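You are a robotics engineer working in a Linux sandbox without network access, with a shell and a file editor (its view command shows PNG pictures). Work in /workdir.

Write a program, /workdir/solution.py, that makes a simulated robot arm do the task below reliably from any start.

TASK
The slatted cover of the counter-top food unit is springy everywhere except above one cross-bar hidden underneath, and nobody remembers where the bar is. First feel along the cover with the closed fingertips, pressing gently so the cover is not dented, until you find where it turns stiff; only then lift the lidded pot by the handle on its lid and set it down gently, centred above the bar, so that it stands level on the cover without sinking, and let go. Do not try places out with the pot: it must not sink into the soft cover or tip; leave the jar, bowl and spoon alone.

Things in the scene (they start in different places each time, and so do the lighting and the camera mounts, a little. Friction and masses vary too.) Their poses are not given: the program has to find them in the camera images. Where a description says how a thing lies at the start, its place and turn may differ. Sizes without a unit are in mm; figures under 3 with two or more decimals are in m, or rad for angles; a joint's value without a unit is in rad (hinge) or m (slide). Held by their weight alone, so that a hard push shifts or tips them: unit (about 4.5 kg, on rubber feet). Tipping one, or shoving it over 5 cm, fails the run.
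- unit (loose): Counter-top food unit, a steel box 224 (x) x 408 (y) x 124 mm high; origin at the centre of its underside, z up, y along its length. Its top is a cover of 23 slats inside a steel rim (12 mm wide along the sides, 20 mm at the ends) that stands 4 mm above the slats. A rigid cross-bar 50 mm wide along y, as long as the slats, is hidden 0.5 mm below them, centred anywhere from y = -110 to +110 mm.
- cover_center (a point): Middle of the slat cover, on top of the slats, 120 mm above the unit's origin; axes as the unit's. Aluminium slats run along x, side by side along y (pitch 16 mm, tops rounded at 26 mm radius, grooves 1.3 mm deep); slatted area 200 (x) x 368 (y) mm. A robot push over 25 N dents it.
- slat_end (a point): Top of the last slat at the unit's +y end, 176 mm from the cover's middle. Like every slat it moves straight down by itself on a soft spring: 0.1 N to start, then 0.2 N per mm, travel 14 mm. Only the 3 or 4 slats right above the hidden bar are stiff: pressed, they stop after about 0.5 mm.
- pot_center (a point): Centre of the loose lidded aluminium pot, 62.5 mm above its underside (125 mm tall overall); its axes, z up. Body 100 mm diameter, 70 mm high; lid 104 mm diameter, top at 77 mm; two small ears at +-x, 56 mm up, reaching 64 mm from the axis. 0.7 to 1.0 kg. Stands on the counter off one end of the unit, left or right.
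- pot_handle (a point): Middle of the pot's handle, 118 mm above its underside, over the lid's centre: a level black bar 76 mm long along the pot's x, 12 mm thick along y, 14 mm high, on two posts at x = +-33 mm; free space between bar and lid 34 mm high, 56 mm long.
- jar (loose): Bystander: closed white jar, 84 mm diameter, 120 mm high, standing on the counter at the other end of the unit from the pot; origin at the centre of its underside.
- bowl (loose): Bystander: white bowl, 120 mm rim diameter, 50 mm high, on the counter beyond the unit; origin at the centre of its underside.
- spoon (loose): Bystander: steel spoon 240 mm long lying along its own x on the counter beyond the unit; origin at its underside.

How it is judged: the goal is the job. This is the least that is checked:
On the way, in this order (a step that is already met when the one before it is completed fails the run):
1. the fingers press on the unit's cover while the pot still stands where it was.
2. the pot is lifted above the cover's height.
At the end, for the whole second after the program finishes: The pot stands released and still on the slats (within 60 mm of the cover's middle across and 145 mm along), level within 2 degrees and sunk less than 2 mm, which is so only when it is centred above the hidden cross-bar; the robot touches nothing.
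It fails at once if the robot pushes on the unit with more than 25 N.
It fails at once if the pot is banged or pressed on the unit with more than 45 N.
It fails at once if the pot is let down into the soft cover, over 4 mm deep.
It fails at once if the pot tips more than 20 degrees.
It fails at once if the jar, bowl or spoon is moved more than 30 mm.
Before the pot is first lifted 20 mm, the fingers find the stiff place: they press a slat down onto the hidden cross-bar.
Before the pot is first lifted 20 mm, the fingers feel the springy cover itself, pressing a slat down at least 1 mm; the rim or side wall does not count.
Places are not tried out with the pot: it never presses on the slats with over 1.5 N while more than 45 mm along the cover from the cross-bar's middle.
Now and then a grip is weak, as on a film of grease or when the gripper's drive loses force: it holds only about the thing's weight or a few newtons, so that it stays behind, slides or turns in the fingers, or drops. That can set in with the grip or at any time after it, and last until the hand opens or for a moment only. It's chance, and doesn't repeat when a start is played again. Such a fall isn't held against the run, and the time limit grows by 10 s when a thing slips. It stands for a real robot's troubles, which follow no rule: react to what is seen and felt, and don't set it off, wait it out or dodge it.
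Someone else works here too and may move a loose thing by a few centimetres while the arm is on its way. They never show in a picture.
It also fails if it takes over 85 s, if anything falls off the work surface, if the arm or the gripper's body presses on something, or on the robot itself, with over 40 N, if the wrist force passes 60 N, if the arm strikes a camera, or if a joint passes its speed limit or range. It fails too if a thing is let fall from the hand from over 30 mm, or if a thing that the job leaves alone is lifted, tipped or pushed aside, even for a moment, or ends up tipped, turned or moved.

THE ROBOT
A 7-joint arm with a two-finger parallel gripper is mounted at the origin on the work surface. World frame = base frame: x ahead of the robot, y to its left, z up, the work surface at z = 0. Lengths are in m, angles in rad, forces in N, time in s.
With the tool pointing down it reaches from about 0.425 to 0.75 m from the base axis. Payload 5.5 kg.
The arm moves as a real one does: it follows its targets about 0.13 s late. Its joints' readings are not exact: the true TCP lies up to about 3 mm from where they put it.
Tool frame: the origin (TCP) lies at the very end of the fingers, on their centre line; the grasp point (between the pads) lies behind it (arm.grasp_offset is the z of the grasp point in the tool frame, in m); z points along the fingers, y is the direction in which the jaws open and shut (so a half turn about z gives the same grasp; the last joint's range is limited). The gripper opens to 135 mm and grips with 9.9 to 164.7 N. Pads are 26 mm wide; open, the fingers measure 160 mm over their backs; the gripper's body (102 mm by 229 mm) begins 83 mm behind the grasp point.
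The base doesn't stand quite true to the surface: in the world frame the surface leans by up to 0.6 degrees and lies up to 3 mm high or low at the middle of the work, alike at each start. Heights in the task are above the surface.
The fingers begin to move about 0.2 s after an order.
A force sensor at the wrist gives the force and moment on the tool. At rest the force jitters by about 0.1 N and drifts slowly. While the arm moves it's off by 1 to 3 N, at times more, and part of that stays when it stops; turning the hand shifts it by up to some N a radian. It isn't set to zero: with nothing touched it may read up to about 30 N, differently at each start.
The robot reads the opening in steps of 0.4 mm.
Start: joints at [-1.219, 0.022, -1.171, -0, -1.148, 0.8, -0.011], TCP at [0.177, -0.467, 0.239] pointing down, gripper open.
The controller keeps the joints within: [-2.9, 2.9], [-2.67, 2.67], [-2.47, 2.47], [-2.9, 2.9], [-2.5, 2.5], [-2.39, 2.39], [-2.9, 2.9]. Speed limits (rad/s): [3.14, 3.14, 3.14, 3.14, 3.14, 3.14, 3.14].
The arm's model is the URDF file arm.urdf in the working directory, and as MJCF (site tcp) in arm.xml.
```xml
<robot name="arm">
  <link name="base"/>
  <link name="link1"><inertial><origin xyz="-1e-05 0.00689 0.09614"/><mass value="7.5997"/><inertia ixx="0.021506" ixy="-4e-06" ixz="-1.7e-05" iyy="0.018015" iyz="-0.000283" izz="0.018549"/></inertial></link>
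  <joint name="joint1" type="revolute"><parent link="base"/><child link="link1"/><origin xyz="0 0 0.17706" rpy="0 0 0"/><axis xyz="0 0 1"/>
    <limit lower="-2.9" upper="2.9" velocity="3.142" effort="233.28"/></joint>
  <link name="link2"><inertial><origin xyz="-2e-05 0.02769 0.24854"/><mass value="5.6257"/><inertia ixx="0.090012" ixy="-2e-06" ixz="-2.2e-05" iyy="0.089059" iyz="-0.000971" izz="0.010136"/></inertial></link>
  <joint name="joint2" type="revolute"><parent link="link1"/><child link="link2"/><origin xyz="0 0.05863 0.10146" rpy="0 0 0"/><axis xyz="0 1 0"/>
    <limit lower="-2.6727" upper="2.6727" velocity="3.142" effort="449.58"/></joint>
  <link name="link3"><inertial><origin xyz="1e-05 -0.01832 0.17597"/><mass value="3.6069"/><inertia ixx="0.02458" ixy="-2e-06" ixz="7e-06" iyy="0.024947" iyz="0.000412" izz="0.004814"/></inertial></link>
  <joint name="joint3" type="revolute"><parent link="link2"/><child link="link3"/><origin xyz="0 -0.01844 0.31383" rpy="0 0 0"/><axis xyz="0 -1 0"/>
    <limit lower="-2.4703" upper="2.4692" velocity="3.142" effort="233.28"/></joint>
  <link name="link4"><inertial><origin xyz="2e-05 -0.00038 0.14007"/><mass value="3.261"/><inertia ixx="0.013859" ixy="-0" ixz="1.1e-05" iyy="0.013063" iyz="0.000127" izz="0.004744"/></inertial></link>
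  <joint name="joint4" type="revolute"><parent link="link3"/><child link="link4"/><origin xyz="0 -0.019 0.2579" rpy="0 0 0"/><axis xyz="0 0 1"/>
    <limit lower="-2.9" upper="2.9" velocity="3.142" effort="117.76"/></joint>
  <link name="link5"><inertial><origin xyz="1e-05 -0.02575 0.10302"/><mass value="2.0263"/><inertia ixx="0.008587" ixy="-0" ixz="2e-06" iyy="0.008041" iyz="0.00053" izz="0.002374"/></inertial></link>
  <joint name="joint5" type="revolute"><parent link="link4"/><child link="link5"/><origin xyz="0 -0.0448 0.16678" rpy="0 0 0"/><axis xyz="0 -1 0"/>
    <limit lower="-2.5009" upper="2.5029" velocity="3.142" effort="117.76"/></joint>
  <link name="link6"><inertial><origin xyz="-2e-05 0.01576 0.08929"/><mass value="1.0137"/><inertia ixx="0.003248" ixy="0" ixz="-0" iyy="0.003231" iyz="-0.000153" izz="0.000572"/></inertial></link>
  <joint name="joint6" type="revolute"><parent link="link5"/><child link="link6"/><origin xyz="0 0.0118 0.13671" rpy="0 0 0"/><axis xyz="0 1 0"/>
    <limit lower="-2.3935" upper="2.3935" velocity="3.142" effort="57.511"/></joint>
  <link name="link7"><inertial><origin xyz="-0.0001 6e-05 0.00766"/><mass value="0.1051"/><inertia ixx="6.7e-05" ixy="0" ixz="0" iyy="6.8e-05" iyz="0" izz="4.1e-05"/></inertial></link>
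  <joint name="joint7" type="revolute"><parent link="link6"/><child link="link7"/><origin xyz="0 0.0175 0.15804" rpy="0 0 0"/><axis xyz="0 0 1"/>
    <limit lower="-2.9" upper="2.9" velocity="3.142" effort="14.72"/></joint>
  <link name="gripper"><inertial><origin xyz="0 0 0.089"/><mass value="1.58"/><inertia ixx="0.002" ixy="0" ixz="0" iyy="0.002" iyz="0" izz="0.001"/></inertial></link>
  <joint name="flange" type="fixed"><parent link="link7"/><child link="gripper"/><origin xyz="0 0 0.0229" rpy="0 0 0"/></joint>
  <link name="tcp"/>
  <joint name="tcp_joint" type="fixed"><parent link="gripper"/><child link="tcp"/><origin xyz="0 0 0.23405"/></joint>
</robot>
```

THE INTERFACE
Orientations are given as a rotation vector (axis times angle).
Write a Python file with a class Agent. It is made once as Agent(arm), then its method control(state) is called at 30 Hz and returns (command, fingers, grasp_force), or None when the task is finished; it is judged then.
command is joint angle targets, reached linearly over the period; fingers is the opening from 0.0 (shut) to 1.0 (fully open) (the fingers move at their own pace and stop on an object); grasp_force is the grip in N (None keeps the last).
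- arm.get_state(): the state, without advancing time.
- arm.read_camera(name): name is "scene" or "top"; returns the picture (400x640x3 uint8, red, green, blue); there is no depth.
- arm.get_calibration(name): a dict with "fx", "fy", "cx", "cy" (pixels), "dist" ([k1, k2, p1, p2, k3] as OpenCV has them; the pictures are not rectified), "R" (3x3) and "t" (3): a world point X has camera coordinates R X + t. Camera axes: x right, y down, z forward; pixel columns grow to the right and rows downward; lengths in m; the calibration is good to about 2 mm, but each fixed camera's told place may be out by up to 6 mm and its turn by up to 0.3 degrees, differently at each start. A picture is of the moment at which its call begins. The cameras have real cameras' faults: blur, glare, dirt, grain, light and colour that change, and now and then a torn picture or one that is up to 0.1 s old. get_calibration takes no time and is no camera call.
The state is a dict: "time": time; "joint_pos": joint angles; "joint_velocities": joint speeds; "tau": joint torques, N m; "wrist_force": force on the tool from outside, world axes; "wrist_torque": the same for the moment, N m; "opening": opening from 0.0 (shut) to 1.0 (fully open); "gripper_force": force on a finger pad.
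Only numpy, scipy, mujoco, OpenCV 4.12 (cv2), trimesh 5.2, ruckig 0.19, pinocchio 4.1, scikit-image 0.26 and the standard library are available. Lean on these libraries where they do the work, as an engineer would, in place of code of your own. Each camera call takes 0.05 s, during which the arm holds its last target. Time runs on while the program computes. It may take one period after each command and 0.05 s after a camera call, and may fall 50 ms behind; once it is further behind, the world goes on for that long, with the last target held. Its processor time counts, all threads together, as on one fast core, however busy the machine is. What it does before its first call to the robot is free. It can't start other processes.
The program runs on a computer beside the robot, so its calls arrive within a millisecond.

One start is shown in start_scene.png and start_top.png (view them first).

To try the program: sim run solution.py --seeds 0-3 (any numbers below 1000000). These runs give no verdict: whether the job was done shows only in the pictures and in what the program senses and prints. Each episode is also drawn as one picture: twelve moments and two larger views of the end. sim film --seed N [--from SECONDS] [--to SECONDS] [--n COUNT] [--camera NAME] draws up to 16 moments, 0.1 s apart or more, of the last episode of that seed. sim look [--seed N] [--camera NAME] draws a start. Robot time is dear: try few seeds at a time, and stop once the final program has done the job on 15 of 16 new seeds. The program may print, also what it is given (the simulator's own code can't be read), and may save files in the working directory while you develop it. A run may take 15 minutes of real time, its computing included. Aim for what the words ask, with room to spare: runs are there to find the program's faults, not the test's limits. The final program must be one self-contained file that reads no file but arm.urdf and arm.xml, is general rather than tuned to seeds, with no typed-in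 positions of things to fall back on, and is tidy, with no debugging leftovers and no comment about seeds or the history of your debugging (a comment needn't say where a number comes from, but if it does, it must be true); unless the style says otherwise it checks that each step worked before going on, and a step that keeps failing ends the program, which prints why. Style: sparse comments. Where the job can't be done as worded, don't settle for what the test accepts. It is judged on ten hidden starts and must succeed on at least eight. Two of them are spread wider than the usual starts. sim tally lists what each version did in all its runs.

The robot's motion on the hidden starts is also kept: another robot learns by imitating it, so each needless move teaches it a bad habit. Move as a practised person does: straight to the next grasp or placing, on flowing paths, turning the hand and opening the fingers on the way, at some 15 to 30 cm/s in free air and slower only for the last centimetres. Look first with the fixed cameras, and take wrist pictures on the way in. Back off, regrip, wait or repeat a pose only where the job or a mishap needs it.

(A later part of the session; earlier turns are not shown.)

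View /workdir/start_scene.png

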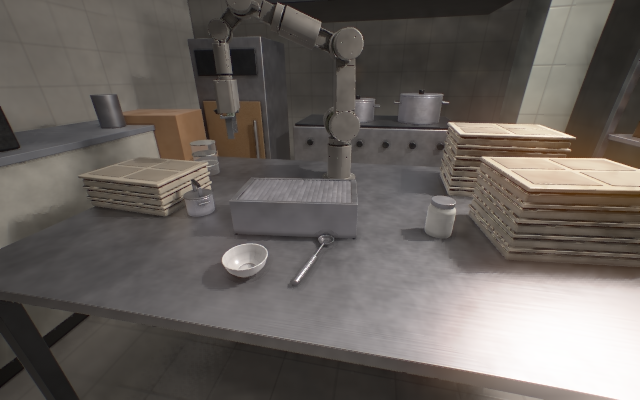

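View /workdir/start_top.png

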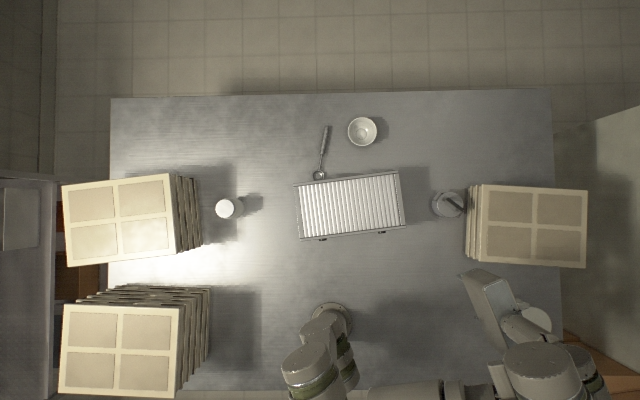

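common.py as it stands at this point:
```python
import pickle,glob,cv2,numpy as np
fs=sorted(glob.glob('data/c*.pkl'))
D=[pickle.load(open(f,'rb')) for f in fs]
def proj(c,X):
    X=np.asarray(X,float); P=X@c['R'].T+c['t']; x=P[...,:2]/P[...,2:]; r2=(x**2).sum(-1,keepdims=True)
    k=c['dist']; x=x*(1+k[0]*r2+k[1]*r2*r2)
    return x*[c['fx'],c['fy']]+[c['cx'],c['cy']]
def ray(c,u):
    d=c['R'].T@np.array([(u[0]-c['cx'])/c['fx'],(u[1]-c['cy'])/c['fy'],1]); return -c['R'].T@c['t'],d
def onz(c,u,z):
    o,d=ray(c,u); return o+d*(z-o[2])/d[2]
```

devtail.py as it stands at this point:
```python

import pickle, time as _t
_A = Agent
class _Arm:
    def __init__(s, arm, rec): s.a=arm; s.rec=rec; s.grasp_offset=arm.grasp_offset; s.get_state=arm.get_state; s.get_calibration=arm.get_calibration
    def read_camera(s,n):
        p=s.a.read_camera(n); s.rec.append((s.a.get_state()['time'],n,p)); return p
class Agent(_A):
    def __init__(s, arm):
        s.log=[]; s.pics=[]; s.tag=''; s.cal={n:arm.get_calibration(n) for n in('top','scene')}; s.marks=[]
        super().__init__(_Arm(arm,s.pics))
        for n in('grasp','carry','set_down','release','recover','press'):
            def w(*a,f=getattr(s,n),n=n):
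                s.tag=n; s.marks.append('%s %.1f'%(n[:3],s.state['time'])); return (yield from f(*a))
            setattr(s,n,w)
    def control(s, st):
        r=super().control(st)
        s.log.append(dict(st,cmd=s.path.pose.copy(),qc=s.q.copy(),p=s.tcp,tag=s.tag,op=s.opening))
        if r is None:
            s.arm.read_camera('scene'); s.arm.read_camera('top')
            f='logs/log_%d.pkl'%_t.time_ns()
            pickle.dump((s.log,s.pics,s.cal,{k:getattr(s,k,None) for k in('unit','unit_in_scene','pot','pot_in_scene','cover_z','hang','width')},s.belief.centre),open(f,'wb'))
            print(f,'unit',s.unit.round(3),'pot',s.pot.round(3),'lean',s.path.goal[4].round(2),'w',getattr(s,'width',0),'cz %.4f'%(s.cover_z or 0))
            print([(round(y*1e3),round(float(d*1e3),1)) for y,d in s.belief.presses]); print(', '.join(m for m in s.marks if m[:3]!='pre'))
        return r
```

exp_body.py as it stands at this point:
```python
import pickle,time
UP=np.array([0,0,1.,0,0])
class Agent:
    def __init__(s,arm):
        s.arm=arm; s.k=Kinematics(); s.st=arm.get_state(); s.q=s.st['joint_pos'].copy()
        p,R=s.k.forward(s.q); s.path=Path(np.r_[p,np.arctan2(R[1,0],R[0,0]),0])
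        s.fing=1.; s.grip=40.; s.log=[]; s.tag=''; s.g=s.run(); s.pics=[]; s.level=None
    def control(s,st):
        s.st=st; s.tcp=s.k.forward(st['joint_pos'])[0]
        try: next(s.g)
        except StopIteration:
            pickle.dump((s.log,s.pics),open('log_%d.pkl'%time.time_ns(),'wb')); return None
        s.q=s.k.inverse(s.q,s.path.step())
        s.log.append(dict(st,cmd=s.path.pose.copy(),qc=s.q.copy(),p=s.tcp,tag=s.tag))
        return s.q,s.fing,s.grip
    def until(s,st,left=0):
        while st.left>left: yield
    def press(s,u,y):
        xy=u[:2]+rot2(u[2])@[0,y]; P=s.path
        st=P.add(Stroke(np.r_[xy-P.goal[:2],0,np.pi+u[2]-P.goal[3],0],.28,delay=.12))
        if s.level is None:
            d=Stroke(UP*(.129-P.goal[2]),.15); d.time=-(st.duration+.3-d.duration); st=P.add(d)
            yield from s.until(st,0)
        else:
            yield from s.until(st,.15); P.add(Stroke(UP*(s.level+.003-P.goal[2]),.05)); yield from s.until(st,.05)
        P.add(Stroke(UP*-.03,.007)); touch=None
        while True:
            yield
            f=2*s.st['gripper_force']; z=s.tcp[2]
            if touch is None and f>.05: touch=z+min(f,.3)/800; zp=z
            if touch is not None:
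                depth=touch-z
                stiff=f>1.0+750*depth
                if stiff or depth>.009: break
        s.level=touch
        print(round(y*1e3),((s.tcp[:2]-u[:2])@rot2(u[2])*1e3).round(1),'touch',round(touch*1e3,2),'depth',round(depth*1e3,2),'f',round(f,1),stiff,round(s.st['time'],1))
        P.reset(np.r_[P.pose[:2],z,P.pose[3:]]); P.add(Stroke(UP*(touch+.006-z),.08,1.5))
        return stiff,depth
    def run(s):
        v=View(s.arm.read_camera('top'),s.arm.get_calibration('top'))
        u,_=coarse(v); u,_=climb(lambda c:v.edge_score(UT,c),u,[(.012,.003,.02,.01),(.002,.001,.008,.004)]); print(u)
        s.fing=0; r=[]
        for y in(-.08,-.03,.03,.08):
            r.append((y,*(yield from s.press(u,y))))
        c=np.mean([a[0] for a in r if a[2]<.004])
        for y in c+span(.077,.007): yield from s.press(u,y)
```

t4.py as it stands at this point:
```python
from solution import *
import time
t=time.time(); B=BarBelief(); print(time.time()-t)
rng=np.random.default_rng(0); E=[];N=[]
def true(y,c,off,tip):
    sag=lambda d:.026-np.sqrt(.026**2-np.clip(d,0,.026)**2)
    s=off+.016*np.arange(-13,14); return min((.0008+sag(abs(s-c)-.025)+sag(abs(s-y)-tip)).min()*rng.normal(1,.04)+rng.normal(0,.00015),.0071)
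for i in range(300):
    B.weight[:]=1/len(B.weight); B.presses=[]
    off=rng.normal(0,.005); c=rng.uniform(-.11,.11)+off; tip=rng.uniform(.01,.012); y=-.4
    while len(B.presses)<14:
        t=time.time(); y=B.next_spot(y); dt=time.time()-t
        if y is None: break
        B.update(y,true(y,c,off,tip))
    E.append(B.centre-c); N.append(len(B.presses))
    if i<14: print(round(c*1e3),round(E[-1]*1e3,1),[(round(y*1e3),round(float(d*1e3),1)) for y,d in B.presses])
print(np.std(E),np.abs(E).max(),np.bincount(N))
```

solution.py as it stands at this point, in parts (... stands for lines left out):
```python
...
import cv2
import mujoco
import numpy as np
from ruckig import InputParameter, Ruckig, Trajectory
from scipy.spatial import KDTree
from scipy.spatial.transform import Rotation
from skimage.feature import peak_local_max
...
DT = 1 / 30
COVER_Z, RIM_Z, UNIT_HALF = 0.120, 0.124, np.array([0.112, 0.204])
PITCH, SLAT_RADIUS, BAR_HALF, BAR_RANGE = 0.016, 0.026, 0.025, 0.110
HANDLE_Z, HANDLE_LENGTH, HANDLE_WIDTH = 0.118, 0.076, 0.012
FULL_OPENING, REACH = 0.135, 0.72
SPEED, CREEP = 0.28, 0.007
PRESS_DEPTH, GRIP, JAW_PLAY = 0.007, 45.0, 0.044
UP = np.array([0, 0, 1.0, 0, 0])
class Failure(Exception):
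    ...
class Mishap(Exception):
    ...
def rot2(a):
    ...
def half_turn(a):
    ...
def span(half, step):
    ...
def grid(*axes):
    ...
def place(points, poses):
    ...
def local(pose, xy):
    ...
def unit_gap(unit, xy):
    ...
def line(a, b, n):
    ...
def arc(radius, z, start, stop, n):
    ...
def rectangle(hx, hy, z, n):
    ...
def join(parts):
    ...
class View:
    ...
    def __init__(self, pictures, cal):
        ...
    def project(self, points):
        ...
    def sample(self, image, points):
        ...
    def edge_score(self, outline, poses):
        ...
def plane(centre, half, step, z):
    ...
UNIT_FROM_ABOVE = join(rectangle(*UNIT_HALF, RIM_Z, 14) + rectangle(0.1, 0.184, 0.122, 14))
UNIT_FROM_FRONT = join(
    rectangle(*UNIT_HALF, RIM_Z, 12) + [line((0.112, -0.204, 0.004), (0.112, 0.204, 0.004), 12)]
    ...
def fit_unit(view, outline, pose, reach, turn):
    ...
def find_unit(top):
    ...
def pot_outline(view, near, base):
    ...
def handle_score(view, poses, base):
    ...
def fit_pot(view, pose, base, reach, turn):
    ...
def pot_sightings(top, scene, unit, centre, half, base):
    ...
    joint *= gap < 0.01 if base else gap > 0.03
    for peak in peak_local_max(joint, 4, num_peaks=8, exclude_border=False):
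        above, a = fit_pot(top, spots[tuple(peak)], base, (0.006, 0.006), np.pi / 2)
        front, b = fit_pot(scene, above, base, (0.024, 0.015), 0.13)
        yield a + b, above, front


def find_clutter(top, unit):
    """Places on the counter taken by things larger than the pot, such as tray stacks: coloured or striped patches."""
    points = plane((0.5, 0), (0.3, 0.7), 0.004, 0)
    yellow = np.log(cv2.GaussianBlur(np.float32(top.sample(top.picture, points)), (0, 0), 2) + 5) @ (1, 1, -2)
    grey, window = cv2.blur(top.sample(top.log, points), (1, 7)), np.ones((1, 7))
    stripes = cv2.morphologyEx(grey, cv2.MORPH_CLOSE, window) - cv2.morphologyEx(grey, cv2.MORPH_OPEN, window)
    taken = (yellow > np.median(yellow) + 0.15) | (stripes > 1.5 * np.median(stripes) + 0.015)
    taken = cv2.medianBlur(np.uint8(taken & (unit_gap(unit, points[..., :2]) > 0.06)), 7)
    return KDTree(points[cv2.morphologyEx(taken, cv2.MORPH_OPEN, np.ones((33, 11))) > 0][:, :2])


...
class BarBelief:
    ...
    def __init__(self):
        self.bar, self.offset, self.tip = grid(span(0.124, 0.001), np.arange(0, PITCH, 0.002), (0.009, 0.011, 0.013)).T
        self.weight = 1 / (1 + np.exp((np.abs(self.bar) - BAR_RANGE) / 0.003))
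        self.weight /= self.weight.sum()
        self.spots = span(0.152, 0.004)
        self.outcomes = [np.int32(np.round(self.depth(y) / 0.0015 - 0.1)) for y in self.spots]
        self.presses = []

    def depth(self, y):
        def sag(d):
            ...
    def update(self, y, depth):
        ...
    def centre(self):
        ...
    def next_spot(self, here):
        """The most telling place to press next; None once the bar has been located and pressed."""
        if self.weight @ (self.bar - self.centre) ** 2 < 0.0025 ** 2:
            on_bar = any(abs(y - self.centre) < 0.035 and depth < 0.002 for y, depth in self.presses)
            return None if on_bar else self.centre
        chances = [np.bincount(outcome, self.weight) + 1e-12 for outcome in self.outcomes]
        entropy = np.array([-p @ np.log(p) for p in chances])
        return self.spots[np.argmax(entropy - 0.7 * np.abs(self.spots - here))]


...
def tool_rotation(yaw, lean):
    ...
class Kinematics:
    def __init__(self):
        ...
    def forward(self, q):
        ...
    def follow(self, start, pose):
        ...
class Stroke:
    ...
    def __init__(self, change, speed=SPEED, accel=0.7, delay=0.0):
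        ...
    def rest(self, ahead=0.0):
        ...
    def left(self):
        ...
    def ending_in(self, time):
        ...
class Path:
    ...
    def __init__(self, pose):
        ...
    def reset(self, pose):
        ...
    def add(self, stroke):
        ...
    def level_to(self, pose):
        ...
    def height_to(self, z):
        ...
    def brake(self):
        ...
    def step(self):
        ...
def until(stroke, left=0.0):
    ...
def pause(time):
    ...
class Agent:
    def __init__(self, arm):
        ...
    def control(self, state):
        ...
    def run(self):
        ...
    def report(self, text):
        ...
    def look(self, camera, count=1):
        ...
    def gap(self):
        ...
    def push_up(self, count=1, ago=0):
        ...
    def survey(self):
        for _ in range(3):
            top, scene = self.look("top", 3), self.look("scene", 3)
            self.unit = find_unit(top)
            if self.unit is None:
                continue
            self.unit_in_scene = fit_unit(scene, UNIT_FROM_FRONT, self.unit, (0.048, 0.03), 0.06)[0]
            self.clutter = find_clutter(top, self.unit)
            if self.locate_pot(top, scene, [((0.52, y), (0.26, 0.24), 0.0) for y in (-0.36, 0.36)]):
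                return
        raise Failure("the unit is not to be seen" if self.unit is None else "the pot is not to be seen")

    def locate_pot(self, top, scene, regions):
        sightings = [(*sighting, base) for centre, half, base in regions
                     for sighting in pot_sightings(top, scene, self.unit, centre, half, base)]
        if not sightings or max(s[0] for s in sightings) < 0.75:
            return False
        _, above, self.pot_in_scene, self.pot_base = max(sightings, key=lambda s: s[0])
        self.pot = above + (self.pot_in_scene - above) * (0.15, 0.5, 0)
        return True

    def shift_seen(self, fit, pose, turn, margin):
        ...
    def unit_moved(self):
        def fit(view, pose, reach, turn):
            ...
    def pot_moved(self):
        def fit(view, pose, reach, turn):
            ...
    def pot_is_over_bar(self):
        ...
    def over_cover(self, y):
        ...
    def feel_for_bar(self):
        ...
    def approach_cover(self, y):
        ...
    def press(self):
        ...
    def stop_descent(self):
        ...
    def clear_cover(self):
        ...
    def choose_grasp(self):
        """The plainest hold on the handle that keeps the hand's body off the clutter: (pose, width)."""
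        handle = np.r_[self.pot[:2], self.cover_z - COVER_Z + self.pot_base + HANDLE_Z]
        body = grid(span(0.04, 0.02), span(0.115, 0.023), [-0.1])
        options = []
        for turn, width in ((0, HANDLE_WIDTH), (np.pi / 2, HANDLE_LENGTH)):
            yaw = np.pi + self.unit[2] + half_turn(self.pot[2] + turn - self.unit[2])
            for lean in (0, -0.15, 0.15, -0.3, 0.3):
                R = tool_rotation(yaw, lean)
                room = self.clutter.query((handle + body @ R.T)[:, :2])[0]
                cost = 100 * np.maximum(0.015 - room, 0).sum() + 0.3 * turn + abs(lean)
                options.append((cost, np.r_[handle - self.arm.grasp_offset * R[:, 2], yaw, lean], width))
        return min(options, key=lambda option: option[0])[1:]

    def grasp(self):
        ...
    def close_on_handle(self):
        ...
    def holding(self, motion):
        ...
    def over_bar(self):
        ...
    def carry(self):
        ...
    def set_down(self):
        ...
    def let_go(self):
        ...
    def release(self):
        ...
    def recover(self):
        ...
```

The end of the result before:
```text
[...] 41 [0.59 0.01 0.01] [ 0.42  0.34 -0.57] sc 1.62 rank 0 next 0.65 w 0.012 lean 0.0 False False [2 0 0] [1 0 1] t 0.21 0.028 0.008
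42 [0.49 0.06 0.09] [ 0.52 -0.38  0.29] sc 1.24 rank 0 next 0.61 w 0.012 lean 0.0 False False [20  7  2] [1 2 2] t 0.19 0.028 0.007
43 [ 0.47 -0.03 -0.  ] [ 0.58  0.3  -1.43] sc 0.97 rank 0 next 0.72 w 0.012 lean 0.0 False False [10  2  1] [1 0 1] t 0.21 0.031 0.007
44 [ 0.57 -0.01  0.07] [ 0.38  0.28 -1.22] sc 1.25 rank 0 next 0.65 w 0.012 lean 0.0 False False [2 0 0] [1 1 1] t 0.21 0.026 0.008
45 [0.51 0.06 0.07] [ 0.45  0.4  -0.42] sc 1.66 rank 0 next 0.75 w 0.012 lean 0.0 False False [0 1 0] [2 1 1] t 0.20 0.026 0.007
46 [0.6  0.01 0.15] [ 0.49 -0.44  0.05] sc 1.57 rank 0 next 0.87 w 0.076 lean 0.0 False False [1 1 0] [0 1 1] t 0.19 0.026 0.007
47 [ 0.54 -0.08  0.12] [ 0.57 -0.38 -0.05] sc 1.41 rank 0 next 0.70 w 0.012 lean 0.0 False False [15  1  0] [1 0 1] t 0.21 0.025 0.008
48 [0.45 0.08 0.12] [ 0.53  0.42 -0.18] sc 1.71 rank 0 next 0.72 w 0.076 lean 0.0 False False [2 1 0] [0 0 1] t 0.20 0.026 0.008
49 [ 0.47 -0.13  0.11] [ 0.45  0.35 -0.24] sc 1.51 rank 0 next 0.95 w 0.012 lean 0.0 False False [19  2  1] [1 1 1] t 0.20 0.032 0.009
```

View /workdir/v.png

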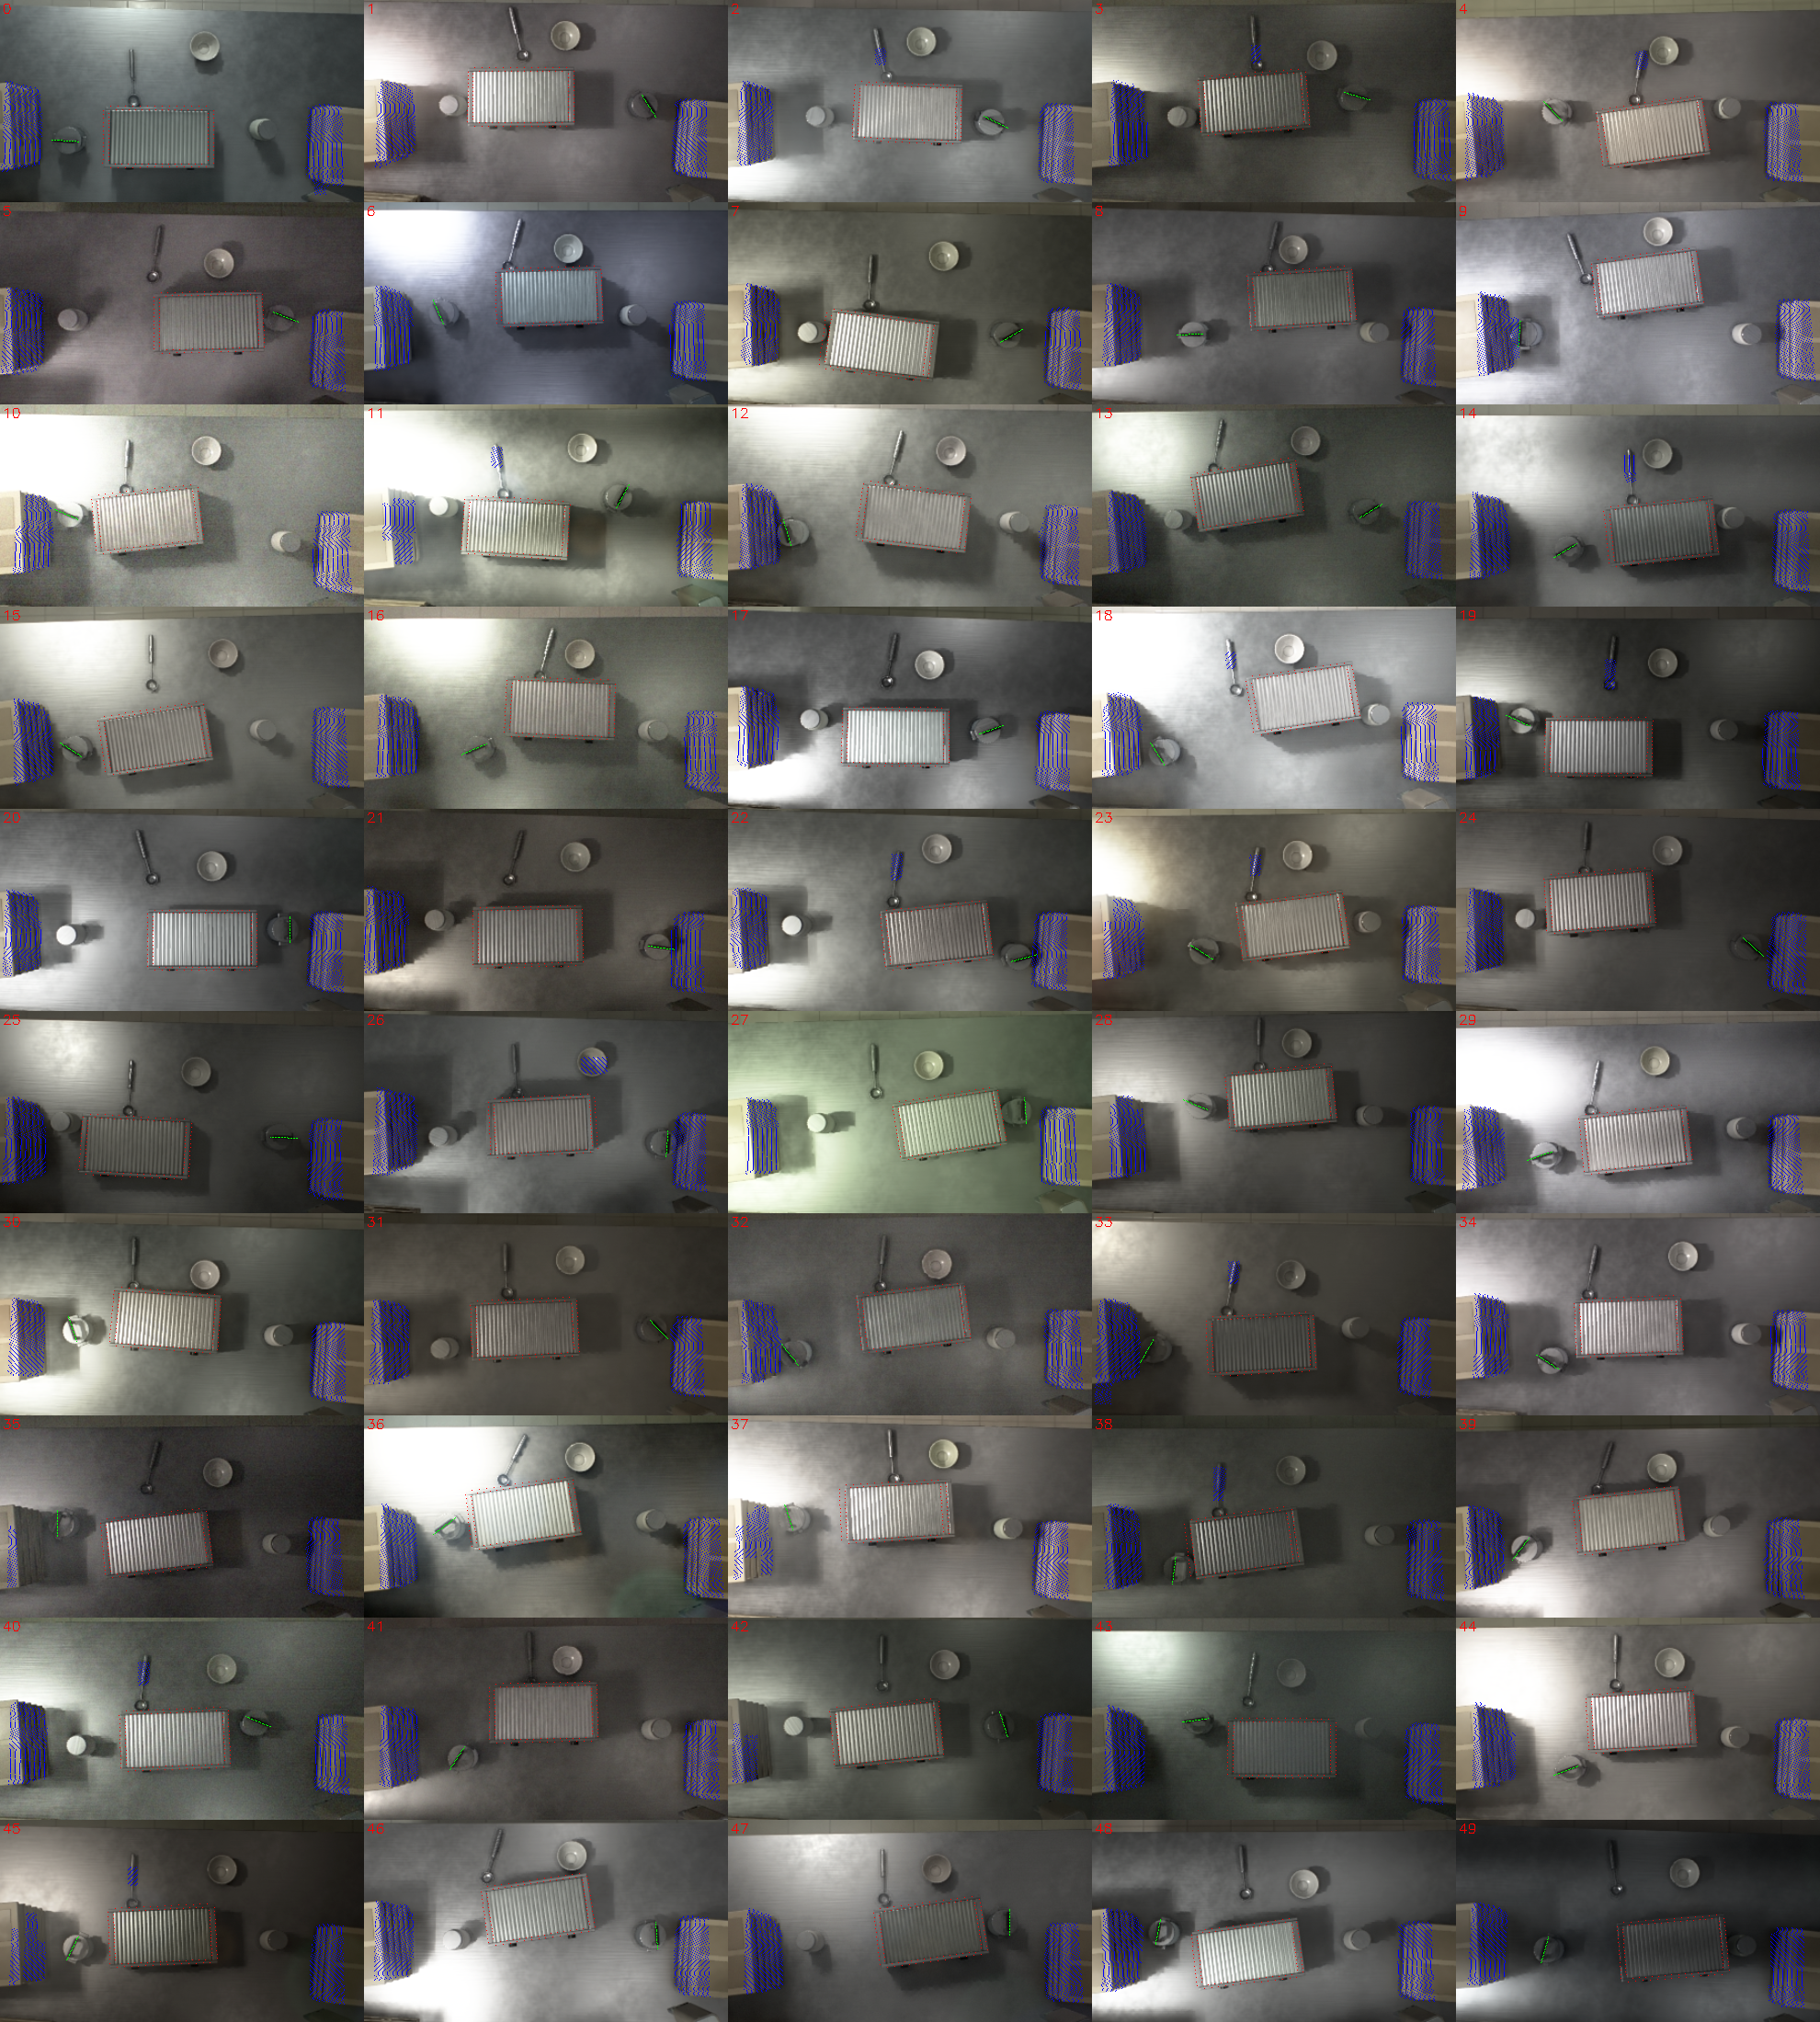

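```bash
cd /workdir; cat > t7.py <<'E'
exec(open('t5.py').read().split('rng=')[0])
r=[]
for k,d in enumerate(D):
    a=Agent(Arm(d)); a.survey(); top=a.look('top',3); p=fit_pot(top,a.pot,0,(.012,.012),.13)[0]
    r.append(np.r_[k,(a.unit_in_scene-a.unit)*1e3,(a.pot_in_scene-p)*1e3])
r=np.array(r); np.set_printoptions(linewidth=200,suppress=True); print(r.round().astype(int).T); print(r.mean(0),r.std(0),np.std(r[:,2]-r[:,5]))
E
python t7.py; for s in 8 9 10 11 112 113 114; do f=$(sim look --seed $s --camera top | sed 's/.*: //'); python - $f $s <<'E'
from common import *
import sys
im=cv2.resize(cv2.imread(sys.argv[1],0),(640,400)).astype(np.float32)
hp=lambda a:(a-cv2.GaussianBlur(a,(0,0),3))[100:280,180:480].ravel()
c=[np.corrcoef(hp(im),hp(d['img']['top'][0].mean(2).astype(np.float32)))[0,1] for d in D]; print(sys.argv[2],np.argmax(c),max(c))
E
done
```

```text
[[   0    1    2    3    4    5    6    7    8    9   10   11   12   13   14   15   16   17   18   19   20   21   22   23   24   25   26   27   28   29   30   31   32   33   34   35   36   37   38
    39   40   41   42   43   44   45   46   47   48   49]
 [   5    5    1   -7   -5   -3   -5   -3    6    9  -18   -6   10  -16   -1   -4   16   15   16  -17   -8    3    9   -1    7  -12    2  -22   -8   -3   23   -6    3    8  -12    0   -1    7  -11
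    -6   -4   10    1   -5   -9   -5   -4  -19    6    7]
 [ -10    4   -4    0   -6   -2   -6  -11    4    3   -1   -2   -3   -3   -8   -2   21   -3    5   -3   -8   12    1  -10    3    7   19  -17    5   17   10    6  -10    5   -1   -8  -13  -25  -28
   -12    3    9    3    1    9    0    8  -13   -2   -9]
 [ -12  -16    4   20    8   -8   28  -12  -32   16   -4   -8   -8   -8   16    0  -20  -16  -28   -4   16   -8   -4  -24    8   20  -12   16  -20    4   12    4    8    8   -8   20    8    8  -12
    16    8   -4    8   12  -20  -12   -8   24    4   32]
 [   6   -3   -9   -3   -4    0   -4  -16    8   -1   -9   -1    8  -14   -4    0   10   11    3  -16   -7  -10    2    2    3  -12    8  -18  -19    4   23   -5    7  -20  -14   -2    4    0  -17
   -14    0    5   16  -16  -17    3   -8  -22    6    2]
 [  -5    1  -11    4   -2   -1   -2    4   -2    4   -3   -6  -10    0   -6   -2    8   -3    2    0   -3    5   -4  -14    1   -8    6  -16    6   15   -5    6   -8   14   -4   -6  -12   -8   -6
    -4    2    8    9   -2   10   -5   -2  -11   -4  -10]
 [  55   25   25    0  -55  -25   30 -130 -105 -100  -30    0 -130 -105  -80 -130  -80  -80  205  105   25 -130  -25 -100  -25   55  -25 -105 -105 -205   80   25  -50  205  -80 -230  -55    0  -25
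  -230  -50  -50  155  -75 -180  130 -105   80  -50   50]]
[ 24.5    -1.04   -1.3     0.4    -3.056  -1.56  -34.   ] [14.43086969  9.58949425  9.71853898 14.86472334 10.0515553   6.72282679 97.69339793] 7.089598013992049
8 8 0.9984981579936368
9 10 0.9987562460403263
10 9 0.9995016950447394
11 11 0.9995919662271389
112 32 0.9973903281118272
113 34 0.999721902808774
114 33 0.99876177217346
```

```bash
cd /workdir; python - <<'E'
exec(open('ed.py').read())
rep("""            self.clutter = find_clutter(top, self.unit)
""","""            self.unit = blend(self.unit, self.unit_in_scene)
            self.clutter = find_clutter(top, self.unit)
""")
rep("self.pot = above + (self.pot_in_scene - above) * (0.15, 0.5, 0)","self.pot = blend(above, self.pot_in_scene)")
rep("def find_clutter",'''def blend(above, front):
    """One pose from the two cameras' poses; the front camera is poor at distance and at turns."""
    return above + (front - above) * (0.15, 0.5, 0)


def find_clutter''')
rep("grid(span(0.124, 0.001)","grid(span(0.13, 0.001)")
rep("BAR_RANGE) / 0.003))","BAR_RANGE) / 0.004))")
rep("self.spots = span(0.152, 0.004)","self.spots = span(0.148, 0.004)")
rep("        if self.weight @ (self.bar - self.centre) ** 2 < 0.0025 ** 2:","""        doubt = np.sqrt(self.weight @ (self.bar - self.centre) ** 2)
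        if doubt < (0.0025 if len(self.presses) < 6 else 0.004):""")
rep("np.maximum(0.015 - room, 0)","np.maximum(0.01 - room, 0)")
save()
E
sed -i 's/B.weight\[:\]=1\/len(B.weight)/B.weight[:]=W0/; s/^rng=/W0=B.weight.copy(); rng=/; s/normal(0,.005)/normal(0,.008)/; s/range(300)/range(1000)/' t4.py; python t4.py
python - <<'E'
s=open('devtail.py').read()
s=s.replace("    def control(s, st):",'''    def run(s):
        yield from super().run()
        if not GAUGE: return
        s.tag='gauge'; s.opening=0.; P=s.path; end=s.width>.05; h,d=(.125,.025) if end else (.077,.033); zs=[]
        for sg in(-1,1):
            yield from until(P.add(Stroke(P.height_to(s.cover_z+.14))))
            yield from until(P.add(Stroke(P.level_to(s.over_cover(s.belief.centre+sg*d))))); yield from pause(.4)
            yield from until(P.add(Stroke(P.height_to(s.cover_z+h+.005),.1,.3))); yield from pause(.2)
            for _ in until(P.add(Stroke(-.02*UP,.005))):
                yield
                if s.state['gripper_force']>.02: break
            zs.append(s.tcp[2]-s.cover_z-h); s.stop_descent()
        yield from until(P.add(Stroke(P.height_to(s.cover_z+.15))))
        print('GAUGE height %.2f mm, tilt %.2f deg'%(np.mean(zs)*1e3,np.degrees((zs[1]-zs[0])/2/d)))
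    def control(s, st):''')
open('devtail.py','w').write(s)
E
cat > dev.sh <<'E'
(cat solution.py; echo "GAUGE=${2:-1}"; cat devtail.py $3) > dev.py; sim run dev.py --seeds $1
E
sh dev.sh 10,112,114,3
```

```text
0.03933882713317871
-50 0.3 [(-40, 0.7), (4, 4.5), (-100, 3.6)]
59 -2.8 [(-40, 7.1), (24, 0.9), (-4, 7.1), (8, 4.5), (112, 6.6)]
27 -0.1 [(-40, 7.1), (24, 0.7), (-8, 1.7), (-20, 2.1), (80, 3.8)]
0 -0.5 [(-40, 1.3), (4, 1.0), (-60, 7.1), (-52, 3.6), (52, 3.9)]
88 0.9 [(-40, 7.1), (24, 7.1), (52, 0.9), (36, 5.4), (140, 4.7), (89, 1.0)]
-48 -0.4 [(-40, 1.0), (4, 4.1), (-100, 3.6)]
108 0.1 [(-40, 7.1), (24, 7.1), (52, 5.1), (148, 1.1), (48, 6.5), (108, 0.6)]
-80 0.7 [(-40, 2.1), (-52, 1.0), (-28, 3.6), (-132, 4.9)]
72 1.6 [(-40, 7.1), (24, 5.0), (128, 6.5), (120, 3.3), (74, 0.5)]
51 0.0 [(-40, 7.1), (24, 0.7), (-8, 7.1), (4, 2.6), (104, 4.3)]
-56 0.8 [(-40, 0.6), (4, 7.1), (-12, 1.7), (-112, 5.6)]
38 0.9 [(-40, 7.1), (24, 0.9), (-4, 1.2), (-24, 7.1), (-16, 5.5), (92, 3.6)]
-99 0.1 [(-40, 7.1), (24, 7.1), (52, 7.1), (-56, 1.1), (-44, 5.4), (-148, 2.9), (-99, 1.1)]
2 0.3 [(-40, 2.8), (-52, 4.3), (52, 3.3), (2, 0.8)]
0.0009322397530701216 0.0033873501351921603 [  0   0   0  39 335 410 109  86  15   6]
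seed 10: ran (40.38 s, 0.59 s of it while the program computed)
  peaks (forces smoothed over 0.04 s; joint_speed as a share of its limit): {'wrist_N': 11.13, 'joint_speed': 0.27}
  printed:
    20.3 s: the bar is -106 mm from the cover's middle
    CHECK [-0.003   0.0003] 0.81038046
    31.2 s: the pot stands above the bar
    GAUGE height -0.82 mm, tilt 0.15 deg
    logs/log_1799225443439045273.pkl unit [ 0.644 -0.026  0.083] pot [ 0.461  0.47  -0.08 ] lean 0.0 w 0.076 cz 0.1203
    [(-40, 7.1), (24, 7.2), (52, 7.1), (-56, 3.1), (-48, 5.5), (-148, 1.0), (-106, 0.8)]
    gra 20.3, car 24.8, set 28.1, rel 29.9
seed 112: ran (33.58 s, 0.6 s of it while the program computed)
  peaks (forces smoothed over 0.04 s; joint_speed as a share of its limit): {'wrist_N': 10.44, 'joint_speed': 0.35}
  printed:
    15.1 s: the bar is +71 mm from the cover's middle
    CHECK [0.0032 0.0027] 0.85312194
    24.2 s: the pot stands above the bar
    GAUGE height -0.72 mm, tilt 0.06 deg
    logs/log_1799225433599455391.pkl unit [ 0.544 -0.011  0.087] pot [0.414 0.457 0.675] lean 0.0 w 0.076 cz 0.1208
    [(-40, 7.1), (24, 2.1), (12, 7.2), (124, 3.8), (71, 0.8)]
    gra 15.1, car 18.8, set 21.3, rel 23.0
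seed 114: ran (31.67 s, 0.53 s of it while the program computed)
  peaks (forces smoothed over 0.04 s; joint_speed as a share of its limit): {'wrist_N': 10.36, 'joint_speed': 0.3}
  printed:
    13.7 s: the bar is +28 mm from the cover's middle
    CHECK [-0.0074 -0.0066] 0.7791306
    22.3 s: the pot stands above the bar
    GAUGE height -0.77 mm, tilt 0.11 deg
    logs/log_1799225435294281037.pkl unit [0.454 0.02  0.058] pot [ 0.422  0.448 -0.47 ] lean 0.0 w 0.076 cz 0.1212
    [(-40, 7.1), (24, 0.8), (-8, 1.8), (-20, 2.0), (80, 3.2)]
    gra 13.7, car 17.2, set 19.7, rel 21.0
seed 3: ran (32.72 s, 0.59 s of it while the program computed)
  peaks (forces smoothed over 0.04 s; joint_speed as a share of its limit): {'wrist_N': 11.45, 'joint_speed': 0.27}; upsets: ['pot was moved 25 mm at 14.0 s']
  printed:
    12.3 s: the bar is -16 mm from the cover's middle
    14.7 s: the pot has moved by [-12.  22.] mm
    CHECK [ 0.0059 -0.0041] 0.5848483
    21.9 s: the pot stands above the bar
    GAUGE height -0.48 mm, tilt 0.04 deg
    logs/log_1799225431610035537.pkl unit [0.563 0.078 0.013] pot [ 0.521 -0.395  0.57 ] lean 0.0 w 0.012 cz 0.1205
    [(-40, 0.6), (-84, 7.1), (-64, 2.2), (32, 2.4)]
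    gra 12.3, car 16.8, set 19.4, rel 20.6
seed 3 drawn, picture: /workdir/pics/film_60_3.png
seed 10 drawn, picture: /workdir/pics/film_60_10.png
seed 112 drawn, picture: /workdir/pics/film_60_112.png
seed 114 drawn, picture: /workdir/pics/film_60_114.png
4 run
```

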